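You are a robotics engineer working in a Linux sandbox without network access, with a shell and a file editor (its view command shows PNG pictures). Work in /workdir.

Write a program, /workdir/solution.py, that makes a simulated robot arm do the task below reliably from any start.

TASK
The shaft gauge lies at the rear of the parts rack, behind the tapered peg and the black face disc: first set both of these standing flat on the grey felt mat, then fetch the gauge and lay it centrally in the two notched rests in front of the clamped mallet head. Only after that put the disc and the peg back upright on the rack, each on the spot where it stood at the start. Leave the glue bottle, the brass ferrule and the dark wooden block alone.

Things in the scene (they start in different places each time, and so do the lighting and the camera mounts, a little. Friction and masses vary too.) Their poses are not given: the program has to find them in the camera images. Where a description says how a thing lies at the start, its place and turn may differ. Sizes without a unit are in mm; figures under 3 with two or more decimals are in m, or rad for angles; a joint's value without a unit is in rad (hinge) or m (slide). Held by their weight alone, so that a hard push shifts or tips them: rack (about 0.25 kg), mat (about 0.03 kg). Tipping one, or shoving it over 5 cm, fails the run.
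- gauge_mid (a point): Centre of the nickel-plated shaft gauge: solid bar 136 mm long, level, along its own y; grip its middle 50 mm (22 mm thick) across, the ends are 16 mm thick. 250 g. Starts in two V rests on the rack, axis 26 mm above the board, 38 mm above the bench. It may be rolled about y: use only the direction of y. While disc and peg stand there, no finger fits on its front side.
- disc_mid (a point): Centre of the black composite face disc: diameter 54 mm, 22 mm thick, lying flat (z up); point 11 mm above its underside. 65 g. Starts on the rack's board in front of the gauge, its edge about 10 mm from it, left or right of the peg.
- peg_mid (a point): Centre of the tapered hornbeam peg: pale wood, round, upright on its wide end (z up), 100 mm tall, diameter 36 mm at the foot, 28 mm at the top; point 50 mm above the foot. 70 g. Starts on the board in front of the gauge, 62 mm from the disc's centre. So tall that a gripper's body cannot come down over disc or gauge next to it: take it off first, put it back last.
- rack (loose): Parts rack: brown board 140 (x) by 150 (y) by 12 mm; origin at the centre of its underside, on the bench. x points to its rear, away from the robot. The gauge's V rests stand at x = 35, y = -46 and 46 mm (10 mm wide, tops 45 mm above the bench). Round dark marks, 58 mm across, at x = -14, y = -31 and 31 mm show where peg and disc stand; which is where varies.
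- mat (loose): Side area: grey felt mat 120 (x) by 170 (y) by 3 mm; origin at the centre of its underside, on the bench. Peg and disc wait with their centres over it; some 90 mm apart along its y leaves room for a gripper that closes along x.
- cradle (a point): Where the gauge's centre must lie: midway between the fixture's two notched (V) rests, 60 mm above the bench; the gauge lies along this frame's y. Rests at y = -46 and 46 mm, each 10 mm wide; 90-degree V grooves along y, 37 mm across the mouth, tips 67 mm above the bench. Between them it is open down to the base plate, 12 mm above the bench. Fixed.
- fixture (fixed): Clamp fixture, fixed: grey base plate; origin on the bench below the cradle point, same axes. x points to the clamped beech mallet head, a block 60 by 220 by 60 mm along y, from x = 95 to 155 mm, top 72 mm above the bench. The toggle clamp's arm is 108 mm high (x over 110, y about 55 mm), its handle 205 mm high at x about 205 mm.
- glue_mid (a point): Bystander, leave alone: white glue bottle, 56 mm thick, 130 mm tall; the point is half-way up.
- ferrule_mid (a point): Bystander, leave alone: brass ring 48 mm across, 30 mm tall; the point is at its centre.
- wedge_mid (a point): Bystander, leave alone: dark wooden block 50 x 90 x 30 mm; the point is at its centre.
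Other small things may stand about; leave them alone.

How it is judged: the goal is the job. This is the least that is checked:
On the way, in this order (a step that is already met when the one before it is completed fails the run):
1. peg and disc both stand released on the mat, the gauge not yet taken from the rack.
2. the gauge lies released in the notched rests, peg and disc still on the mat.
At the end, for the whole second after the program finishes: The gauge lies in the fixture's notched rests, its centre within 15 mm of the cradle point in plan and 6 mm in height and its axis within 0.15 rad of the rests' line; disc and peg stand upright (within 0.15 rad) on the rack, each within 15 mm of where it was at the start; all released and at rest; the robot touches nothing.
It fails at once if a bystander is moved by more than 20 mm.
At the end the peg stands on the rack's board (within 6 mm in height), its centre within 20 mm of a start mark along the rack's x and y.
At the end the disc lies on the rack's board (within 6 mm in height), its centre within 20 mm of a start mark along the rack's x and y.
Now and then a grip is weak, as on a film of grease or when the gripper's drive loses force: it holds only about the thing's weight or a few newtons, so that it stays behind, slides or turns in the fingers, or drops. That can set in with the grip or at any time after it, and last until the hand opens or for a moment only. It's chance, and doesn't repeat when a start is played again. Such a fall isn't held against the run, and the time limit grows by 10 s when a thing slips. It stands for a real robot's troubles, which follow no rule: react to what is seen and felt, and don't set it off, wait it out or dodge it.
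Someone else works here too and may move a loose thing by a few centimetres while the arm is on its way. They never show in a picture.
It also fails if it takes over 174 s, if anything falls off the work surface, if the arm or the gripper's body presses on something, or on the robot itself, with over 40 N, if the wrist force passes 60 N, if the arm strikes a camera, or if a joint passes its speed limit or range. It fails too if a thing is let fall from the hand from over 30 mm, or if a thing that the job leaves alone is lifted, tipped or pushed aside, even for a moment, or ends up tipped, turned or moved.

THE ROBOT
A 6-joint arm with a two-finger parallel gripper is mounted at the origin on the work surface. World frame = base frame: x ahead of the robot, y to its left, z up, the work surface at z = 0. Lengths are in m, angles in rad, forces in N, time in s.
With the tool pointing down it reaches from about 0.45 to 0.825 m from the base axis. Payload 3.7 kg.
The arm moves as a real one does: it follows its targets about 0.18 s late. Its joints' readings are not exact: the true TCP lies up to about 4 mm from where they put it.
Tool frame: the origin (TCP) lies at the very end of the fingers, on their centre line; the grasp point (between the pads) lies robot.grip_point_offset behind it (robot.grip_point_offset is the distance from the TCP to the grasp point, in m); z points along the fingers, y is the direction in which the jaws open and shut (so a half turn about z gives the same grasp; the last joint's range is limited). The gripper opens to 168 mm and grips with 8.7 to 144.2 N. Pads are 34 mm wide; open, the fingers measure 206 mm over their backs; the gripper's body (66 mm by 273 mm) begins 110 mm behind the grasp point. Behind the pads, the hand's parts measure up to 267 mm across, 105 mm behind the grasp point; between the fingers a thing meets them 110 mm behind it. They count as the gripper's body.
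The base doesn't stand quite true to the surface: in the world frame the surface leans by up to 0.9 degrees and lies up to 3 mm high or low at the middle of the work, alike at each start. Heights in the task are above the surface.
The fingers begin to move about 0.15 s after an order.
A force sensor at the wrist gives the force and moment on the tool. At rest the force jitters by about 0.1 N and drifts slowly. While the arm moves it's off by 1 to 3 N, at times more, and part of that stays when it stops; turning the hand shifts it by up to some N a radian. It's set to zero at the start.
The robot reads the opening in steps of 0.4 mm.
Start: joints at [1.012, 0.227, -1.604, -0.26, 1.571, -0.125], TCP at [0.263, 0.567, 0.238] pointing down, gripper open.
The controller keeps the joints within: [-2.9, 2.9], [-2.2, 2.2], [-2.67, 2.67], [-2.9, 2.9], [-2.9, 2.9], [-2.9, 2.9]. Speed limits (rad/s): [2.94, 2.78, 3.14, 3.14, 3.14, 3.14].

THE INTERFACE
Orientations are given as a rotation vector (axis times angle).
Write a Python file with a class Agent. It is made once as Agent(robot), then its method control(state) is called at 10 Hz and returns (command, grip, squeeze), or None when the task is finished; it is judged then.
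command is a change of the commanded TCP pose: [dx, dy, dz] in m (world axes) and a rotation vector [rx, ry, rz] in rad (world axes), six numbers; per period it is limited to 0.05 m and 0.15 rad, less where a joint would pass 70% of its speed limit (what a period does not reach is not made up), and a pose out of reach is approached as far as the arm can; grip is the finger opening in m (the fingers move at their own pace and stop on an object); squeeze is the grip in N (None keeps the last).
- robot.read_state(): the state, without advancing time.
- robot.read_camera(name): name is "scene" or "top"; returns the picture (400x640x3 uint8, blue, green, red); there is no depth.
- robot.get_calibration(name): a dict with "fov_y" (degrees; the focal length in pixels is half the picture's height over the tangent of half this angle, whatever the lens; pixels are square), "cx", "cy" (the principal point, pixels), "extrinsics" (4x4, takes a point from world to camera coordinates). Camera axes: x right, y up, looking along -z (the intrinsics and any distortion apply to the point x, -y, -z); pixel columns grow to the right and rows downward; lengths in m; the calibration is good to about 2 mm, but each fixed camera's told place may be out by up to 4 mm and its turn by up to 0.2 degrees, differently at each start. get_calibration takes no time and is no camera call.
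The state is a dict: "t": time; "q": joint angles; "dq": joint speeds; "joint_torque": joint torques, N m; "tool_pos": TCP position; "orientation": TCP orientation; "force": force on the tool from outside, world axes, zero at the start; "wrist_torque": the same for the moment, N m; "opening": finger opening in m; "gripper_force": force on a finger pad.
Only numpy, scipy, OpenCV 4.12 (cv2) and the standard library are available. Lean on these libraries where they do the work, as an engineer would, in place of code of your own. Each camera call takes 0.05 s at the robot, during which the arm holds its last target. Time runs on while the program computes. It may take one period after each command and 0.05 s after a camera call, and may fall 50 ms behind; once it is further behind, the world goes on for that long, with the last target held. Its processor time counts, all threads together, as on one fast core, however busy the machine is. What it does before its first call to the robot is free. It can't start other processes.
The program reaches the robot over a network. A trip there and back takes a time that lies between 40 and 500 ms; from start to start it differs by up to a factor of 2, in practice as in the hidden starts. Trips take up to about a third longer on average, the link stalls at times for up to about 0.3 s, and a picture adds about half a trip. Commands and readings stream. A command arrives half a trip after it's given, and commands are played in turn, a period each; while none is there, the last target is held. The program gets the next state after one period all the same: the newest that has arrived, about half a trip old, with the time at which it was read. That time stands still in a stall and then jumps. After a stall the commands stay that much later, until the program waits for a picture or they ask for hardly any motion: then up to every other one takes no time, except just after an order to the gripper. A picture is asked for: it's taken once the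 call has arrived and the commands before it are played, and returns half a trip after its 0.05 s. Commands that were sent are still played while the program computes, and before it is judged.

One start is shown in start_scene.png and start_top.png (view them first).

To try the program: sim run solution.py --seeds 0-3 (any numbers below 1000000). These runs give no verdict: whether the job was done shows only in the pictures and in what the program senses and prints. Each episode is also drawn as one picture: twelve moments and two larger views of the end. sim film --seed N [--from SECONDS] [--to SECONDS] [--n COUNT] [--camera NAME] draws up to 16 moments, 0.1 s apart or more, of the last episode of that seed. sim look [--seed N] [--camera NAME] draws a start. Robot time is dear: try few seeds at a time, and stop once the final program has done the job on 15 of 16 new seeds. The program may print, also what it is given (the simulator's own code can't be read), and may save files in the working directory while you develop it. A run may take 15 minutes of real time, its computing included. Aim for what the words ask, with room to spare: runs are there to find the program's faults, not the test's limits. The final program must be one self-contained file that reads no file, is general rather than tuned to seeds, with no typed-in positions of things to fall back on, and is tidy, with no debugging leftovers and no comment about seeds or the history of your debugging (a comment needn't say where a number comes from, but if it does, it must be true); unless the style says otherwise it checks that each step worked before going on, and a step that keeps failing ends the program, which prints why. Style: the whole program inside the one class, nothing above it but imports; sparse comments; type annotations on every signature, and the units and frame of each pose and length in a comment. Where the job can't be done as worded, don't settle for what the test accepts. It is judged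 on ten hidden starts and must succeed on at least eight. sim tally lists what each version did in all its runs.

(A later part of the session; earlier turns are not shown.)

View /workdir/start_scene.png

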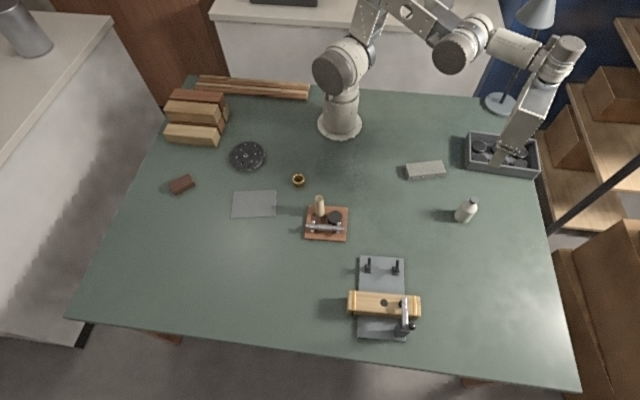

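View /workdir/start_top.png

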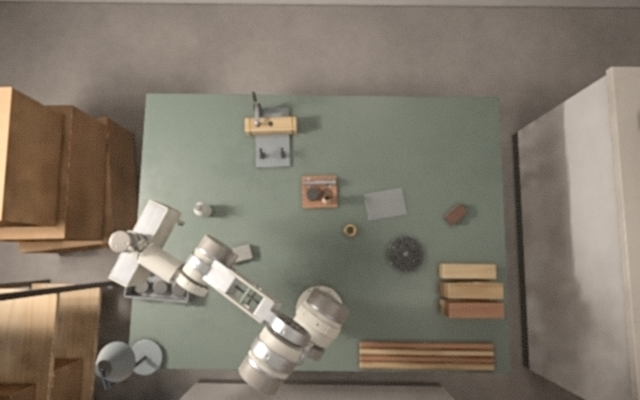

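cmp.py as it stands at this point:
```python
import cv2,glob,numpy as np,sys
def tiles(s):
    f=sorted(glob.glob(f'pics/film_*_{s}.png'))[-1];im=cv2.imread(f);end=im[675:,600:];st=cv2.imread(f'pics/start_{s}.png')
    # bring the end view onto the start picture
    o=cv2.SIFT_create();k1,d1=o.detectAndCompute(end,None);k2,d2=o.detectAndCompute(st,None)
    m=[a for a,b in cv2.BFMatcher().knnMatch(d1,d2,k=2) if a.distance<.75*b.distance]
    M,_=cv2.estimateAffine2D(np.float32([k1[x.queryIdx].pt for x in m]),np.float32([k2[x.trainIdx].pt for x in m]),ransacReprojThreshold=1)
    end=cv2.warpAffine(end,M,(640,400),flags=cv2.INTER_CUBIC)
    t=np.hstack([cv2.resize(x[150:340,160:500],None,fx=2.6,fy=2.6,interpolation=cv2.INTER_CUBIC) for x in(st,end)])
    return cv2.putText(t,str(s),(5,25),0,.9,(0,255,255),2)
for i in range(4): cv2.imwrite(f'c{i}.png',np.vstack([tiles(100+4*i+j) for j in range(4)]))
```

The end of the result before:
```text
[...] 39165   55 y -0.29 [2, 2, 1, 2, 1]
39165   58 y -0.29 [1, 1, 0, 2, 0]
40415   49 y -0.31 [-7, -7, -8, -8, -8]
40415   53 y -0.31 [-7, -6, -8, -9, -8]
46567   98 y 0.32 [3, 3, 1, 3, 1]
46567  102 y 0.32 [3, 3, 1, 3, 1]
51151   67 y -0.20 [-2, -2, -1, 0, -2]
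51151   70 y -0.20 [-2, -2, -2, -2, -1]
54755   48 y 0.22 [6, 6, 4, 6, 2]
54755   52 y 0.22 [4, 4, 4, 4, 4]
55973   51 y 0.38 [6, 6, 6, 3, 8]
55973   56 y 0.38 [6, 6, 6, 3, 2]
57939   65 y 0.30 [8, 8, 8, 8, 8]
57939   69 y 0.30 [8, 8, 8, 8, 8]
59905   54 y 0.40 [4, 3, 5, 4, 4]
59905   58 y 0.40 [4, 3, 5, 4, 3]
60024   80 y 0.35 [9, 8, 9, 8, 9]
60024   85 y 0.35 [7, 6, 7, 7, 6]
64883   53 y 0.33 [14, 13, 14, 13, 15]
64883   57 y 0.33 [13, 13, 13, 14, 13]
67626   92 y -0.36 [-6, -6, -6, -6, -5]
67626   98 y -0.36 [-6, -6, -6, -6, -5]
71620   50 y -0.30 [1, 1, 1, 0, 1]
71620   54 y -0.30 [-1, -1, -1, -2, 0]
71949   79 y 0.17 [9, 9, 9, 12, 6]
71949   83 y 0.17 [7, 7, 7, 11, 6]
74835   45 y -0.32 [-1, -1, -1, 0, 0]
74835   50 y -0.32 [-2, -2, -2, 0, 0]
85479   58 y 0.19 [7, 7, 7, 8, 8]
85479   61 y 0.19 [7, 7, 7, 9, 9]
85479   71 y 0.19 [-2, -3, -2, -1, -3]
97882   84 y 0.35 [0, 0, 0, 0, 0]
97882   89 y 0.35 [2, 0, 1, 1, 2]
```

```bash
cd /workdir && cat > starts.sh <<'E'
for s in "$@"; do f=$(sim look --seed $s --camera scene | grep -o '/workdir[^ ]*png' | head -1); cp $f pics/start_$s.png; done
E
bash starts.sh $(seq 200 215); python3 - <<'E'
s=open('cmp.py').read()
s=s.replace("sorted(glob.glob(f'pics/film_*_{s}.png'))[-1]","sorted(glob.glob(f'pics/film_*_{s}.png'),key=lambda f:int(f.split('_')[1]))[-1]")
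s=s[:s.index('for i in range(4): cv2')]+'''S=[int(x) for x in sys.argv[1:]]
for i in range(0,len(S),4): cv2.imwrite(f'c{i//4}.png',np.vstack([tiles(s) for s in S[i:i+4]]))
'''
open('cmp.py','w').write(s)
E
python3 cmp.py 200 201 202 204 205 206 207 208 209 210 211 213 214 215; sim tally | tail -40
```

View /workdir/c0.png

View /workdir/c1.png

View /workdir/c2.png

View /workdir/c3.png

```text
versions 1-6: 30 runs
version 7, dbg.py: 4 runs, on seeds 0-3; peak wrist force 25 N, highest fall 4 mm, largest shift of a thing to be left alone 739 mm
version 8, dbg.py: 3 runs, on seeds 11-13; peak wrist force 45 N, highest fall 11 mm, largest shift of a thing to be left alone 5 mm
version 9, dbg.py: 4 runs, on seeds 14-17; peak wrist force 21 N, highest fall 4 mm, largest shift of a thing to be left alone 292 mm
version 10, dbg.py: 2 runs, on seeds 15-16; peak wrist force 19 N, highest fall 2 mm, largest shift of a thing to be left alone 429 mm
version 11, solution.py: 16 runs, on seeds 100-115; peak wrist force 30 N, highest fall 5 mm, largest shift of a thing to be left alone 19 mm
version 12, dbg.py: 2 runs, on seeds 4,110; peak wrist force 30 N, highest fall 5 mm, largest shift of a thing to be left alone 8 mm
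version 13, dbg.py: 1 runs, on seeds 4; peak wrist force 26 N, highest fall 0 mm, largest shift of a thing to be left alone 589 mm
version 14, dbg.py: 1 runs, on seeds 4; peak wrist force 24 N, highest fall 4 mm, largest shift of a thing to be left alone 7 mm
version 15, solution.py: 8 runs, on seeds 200-207; peak wrist force 60 N, highest fall 0 mm, largest shift of a thing to be left alone 390 mm
version 16, dbg.py: 1 runs, on seeds 203; peak wrist force 60 N, highest fall 0 mm, largest shift of a thing to be left alone 390 mm
version 17, dbg.py: 2 runs, on seeds 203,212; peak wrist force 22 N, highest fall 0 mm, largest shift of a thing to be left alone 374 mm
version 18, solution.py: 8 runs, on seeds 208-215; peak wrist force 28 N, highest fall 0 mm, largest shift of a thing to be left alone 10 mm
The program as it stands hasn't run.
```

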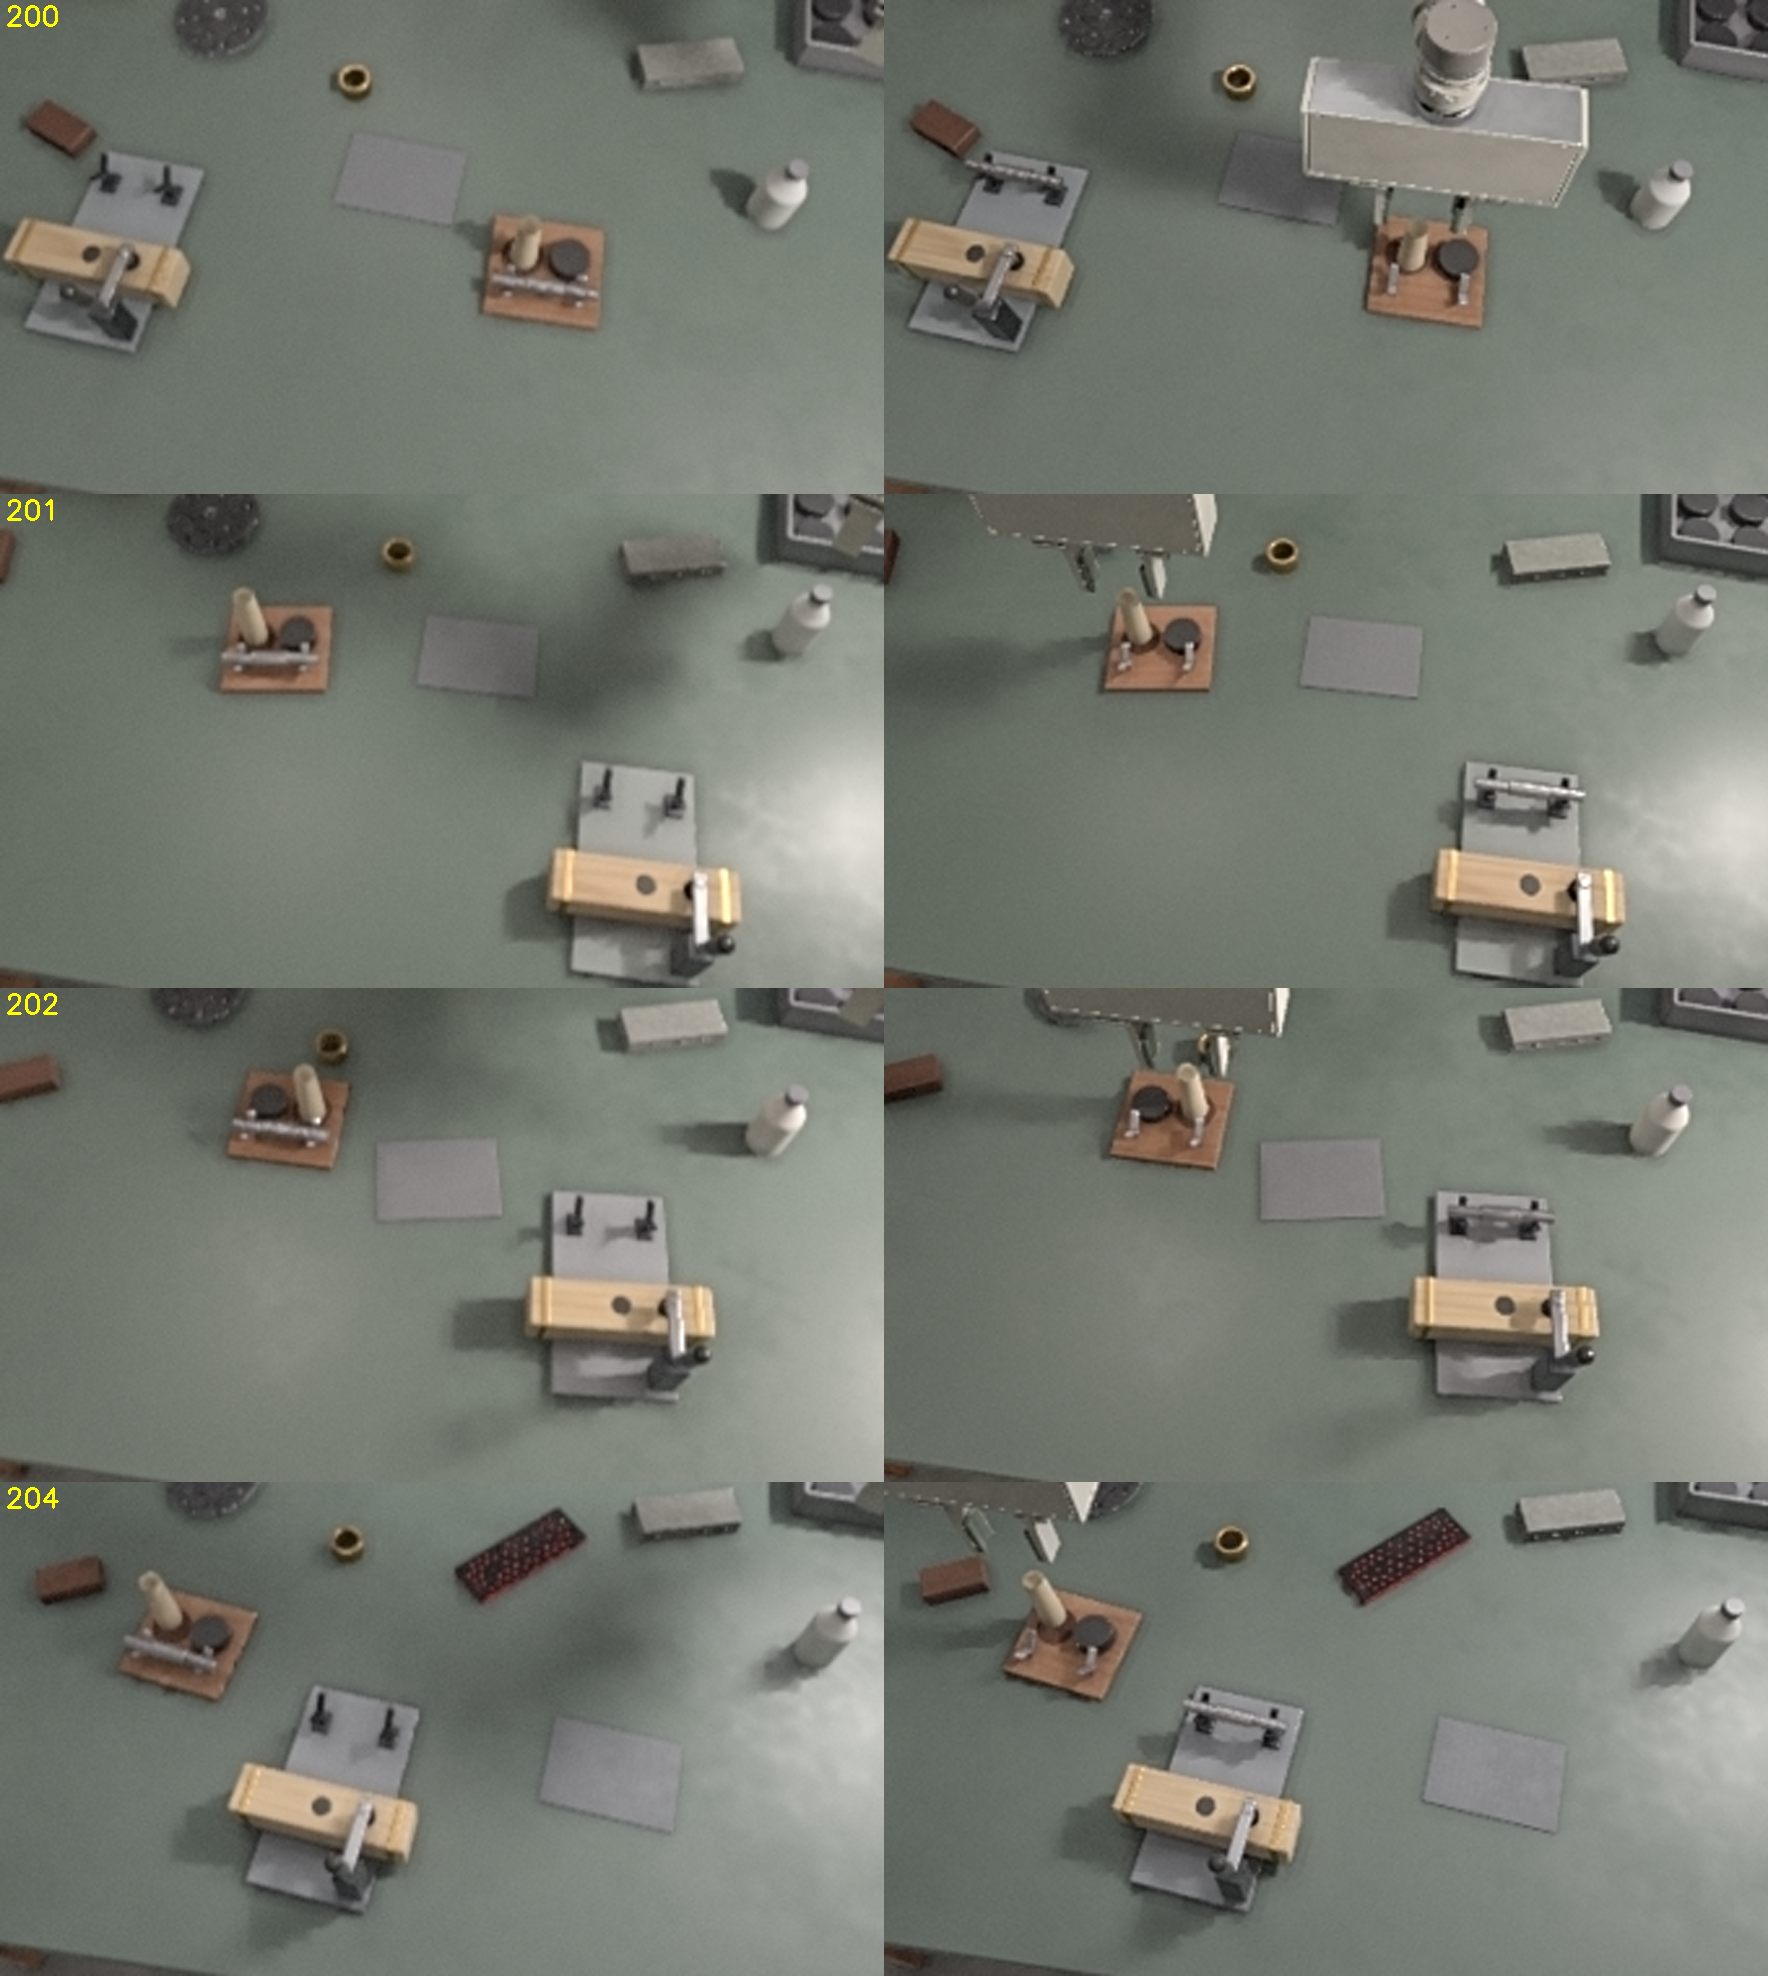

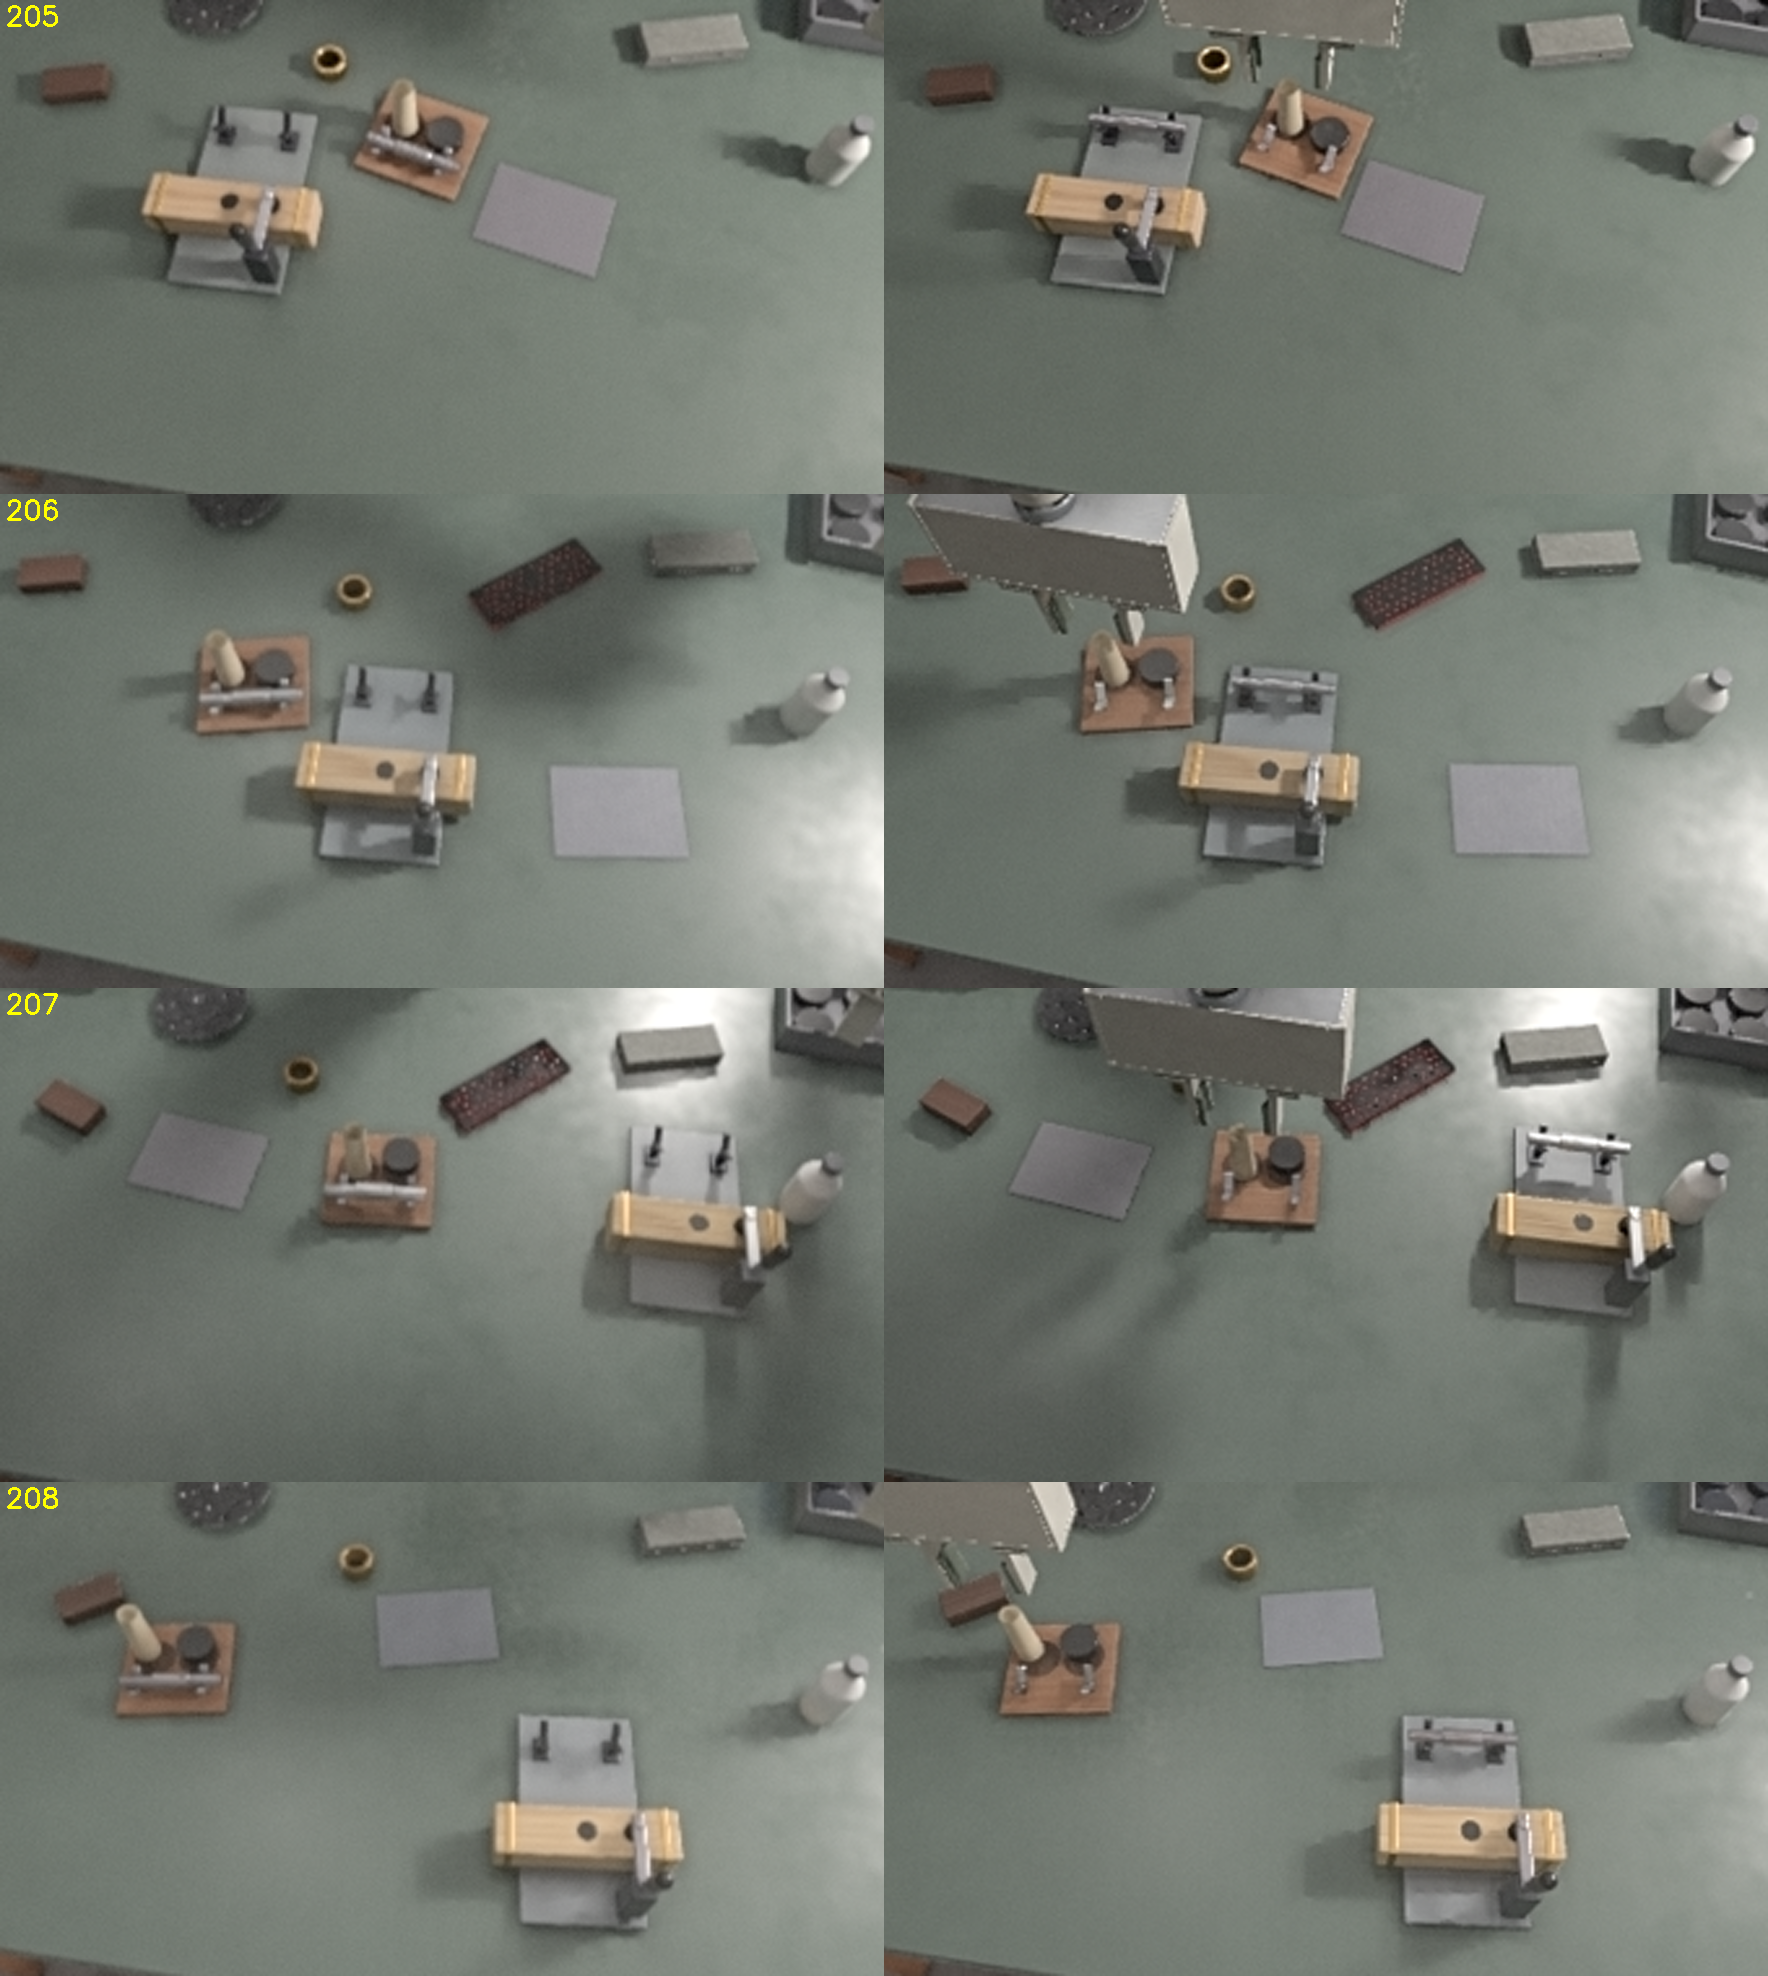

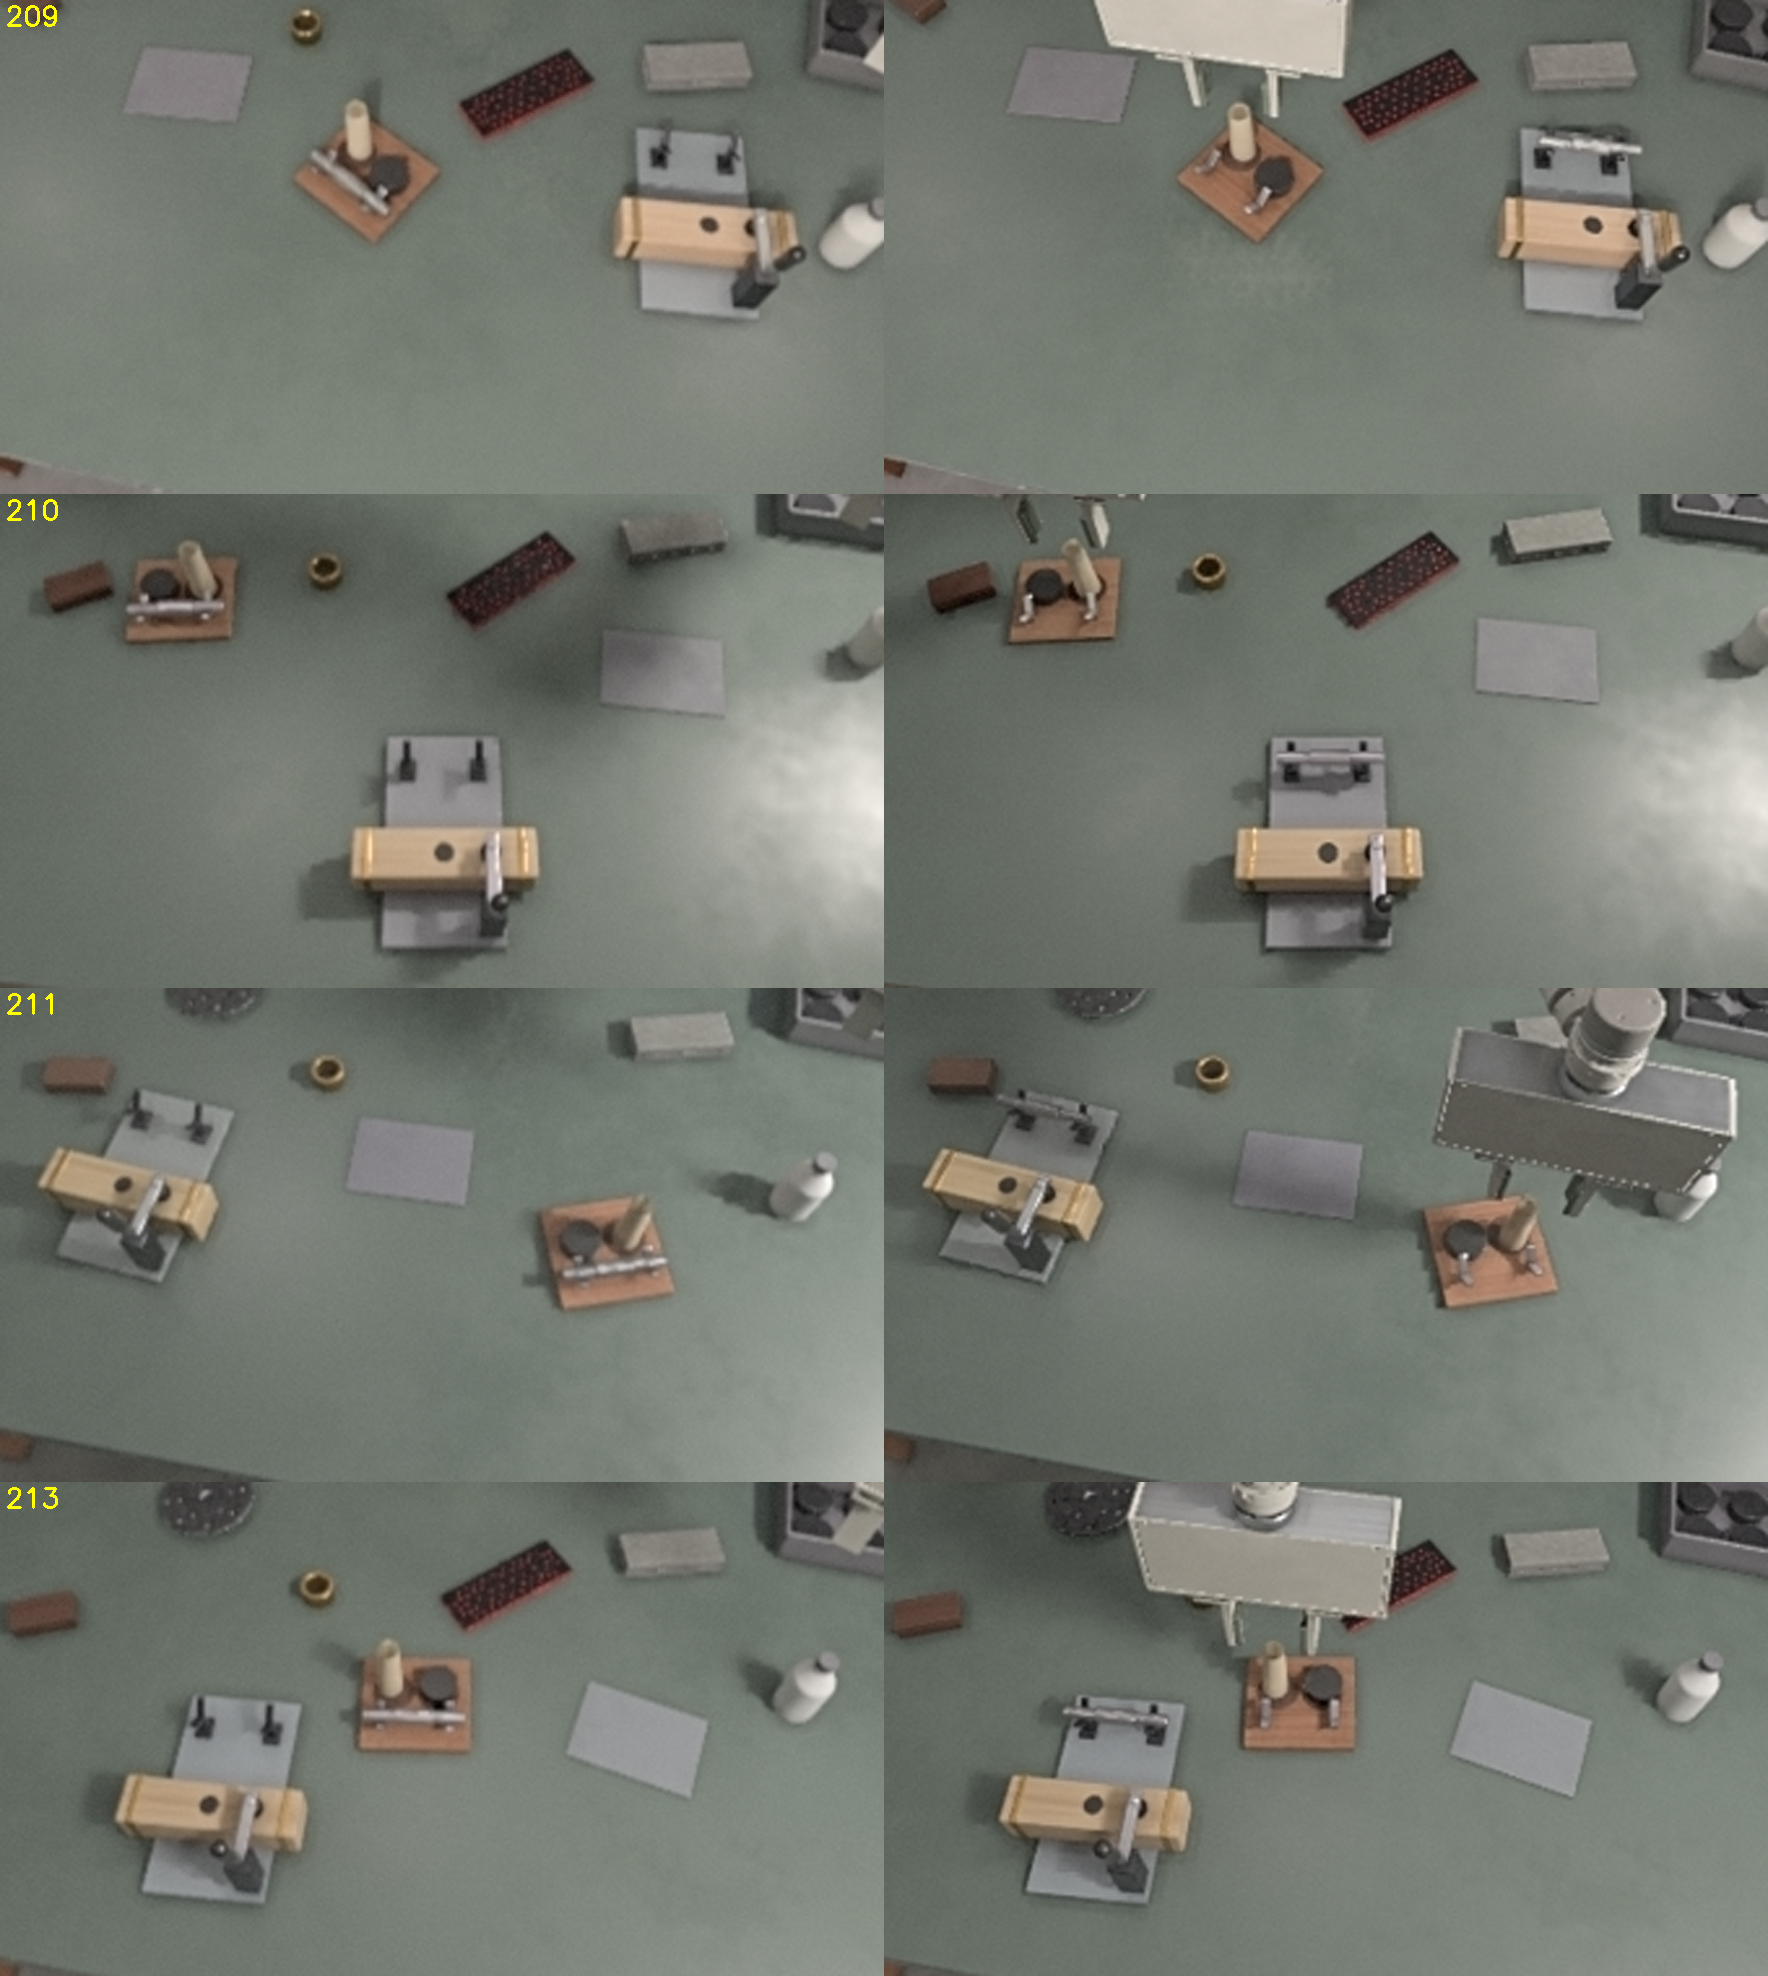

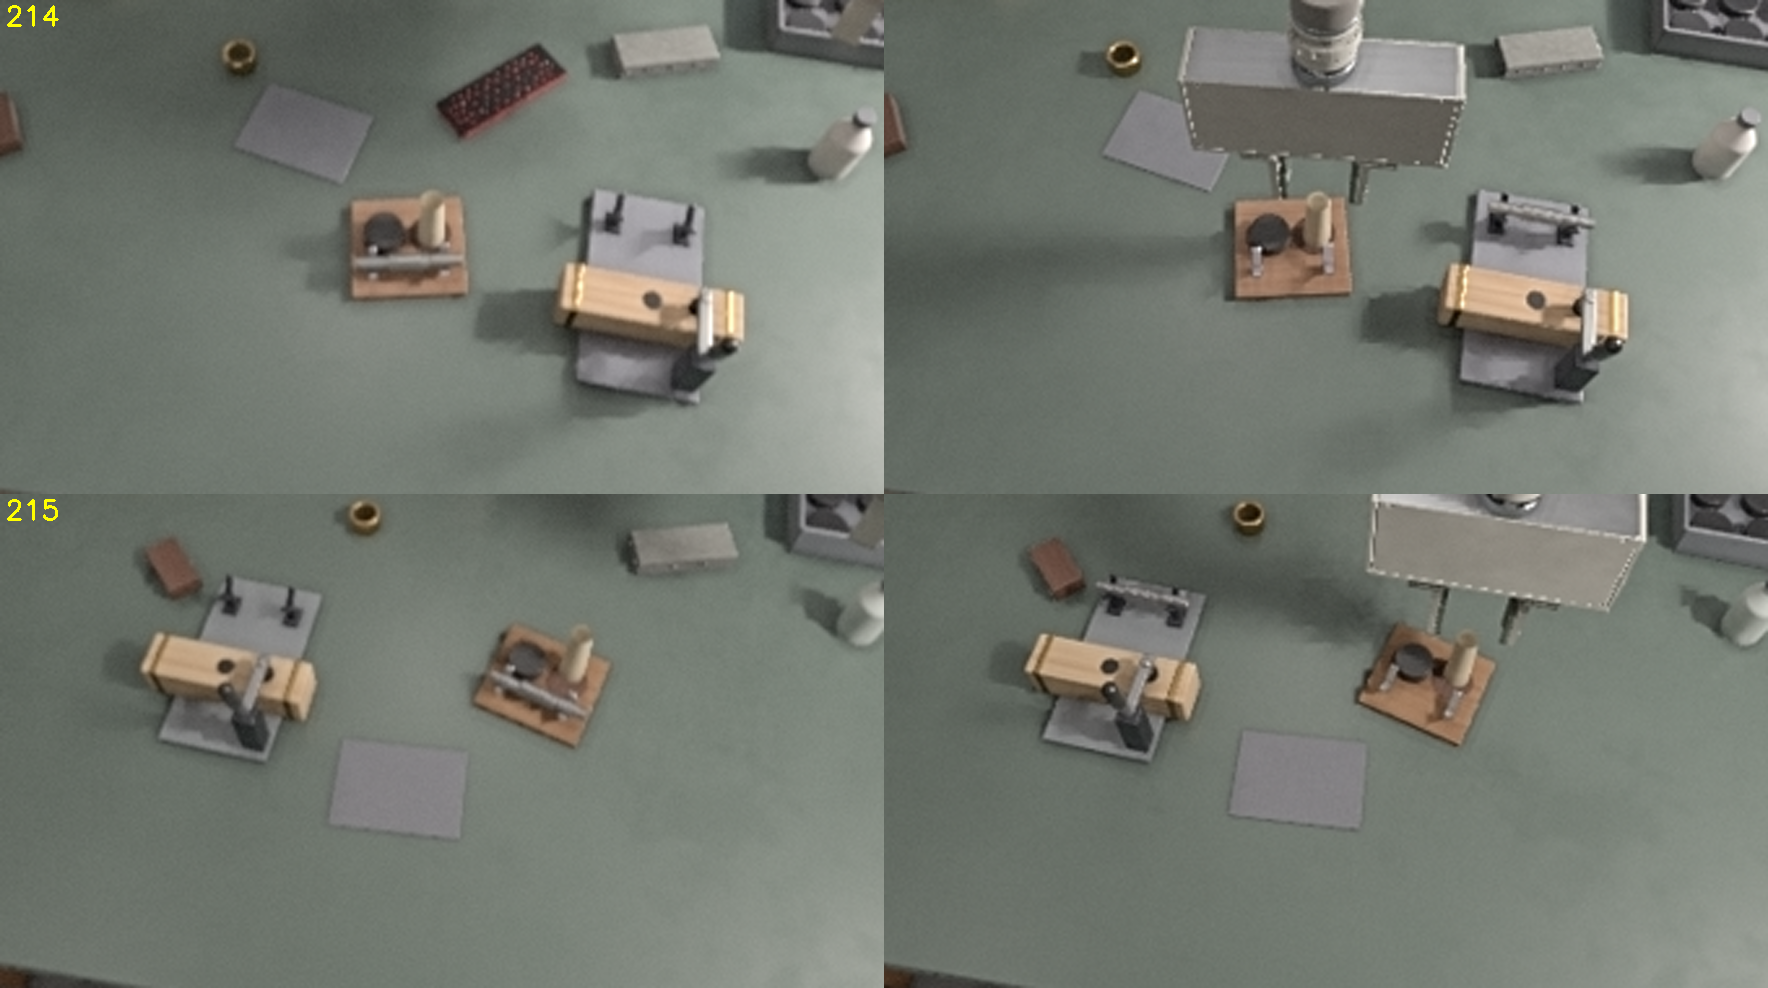

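```bash
cd /workdir && sim film --seed 210 --from 0 --to 93 --n 16 --camera scene; python3 - <<'E'
import cv2,numpy as np
im=cv2.imread('pics/film_81_210.png')
T=[cv2.resize(im[r*225+80:r*225+150,c*300+165:c*300+245],None,fx=5,fy=5,interpolation=cv2.INTER_CUBIC) for r in range(3) for c in range(4)]
cv2.imwrite('p.png',np.vstack([np.hstack(T[i:i+4]) for i in(0,4,8)]))
E
```

View /workdir/p.png

```text
picture: /workdir/pics/part_6_210.png
```

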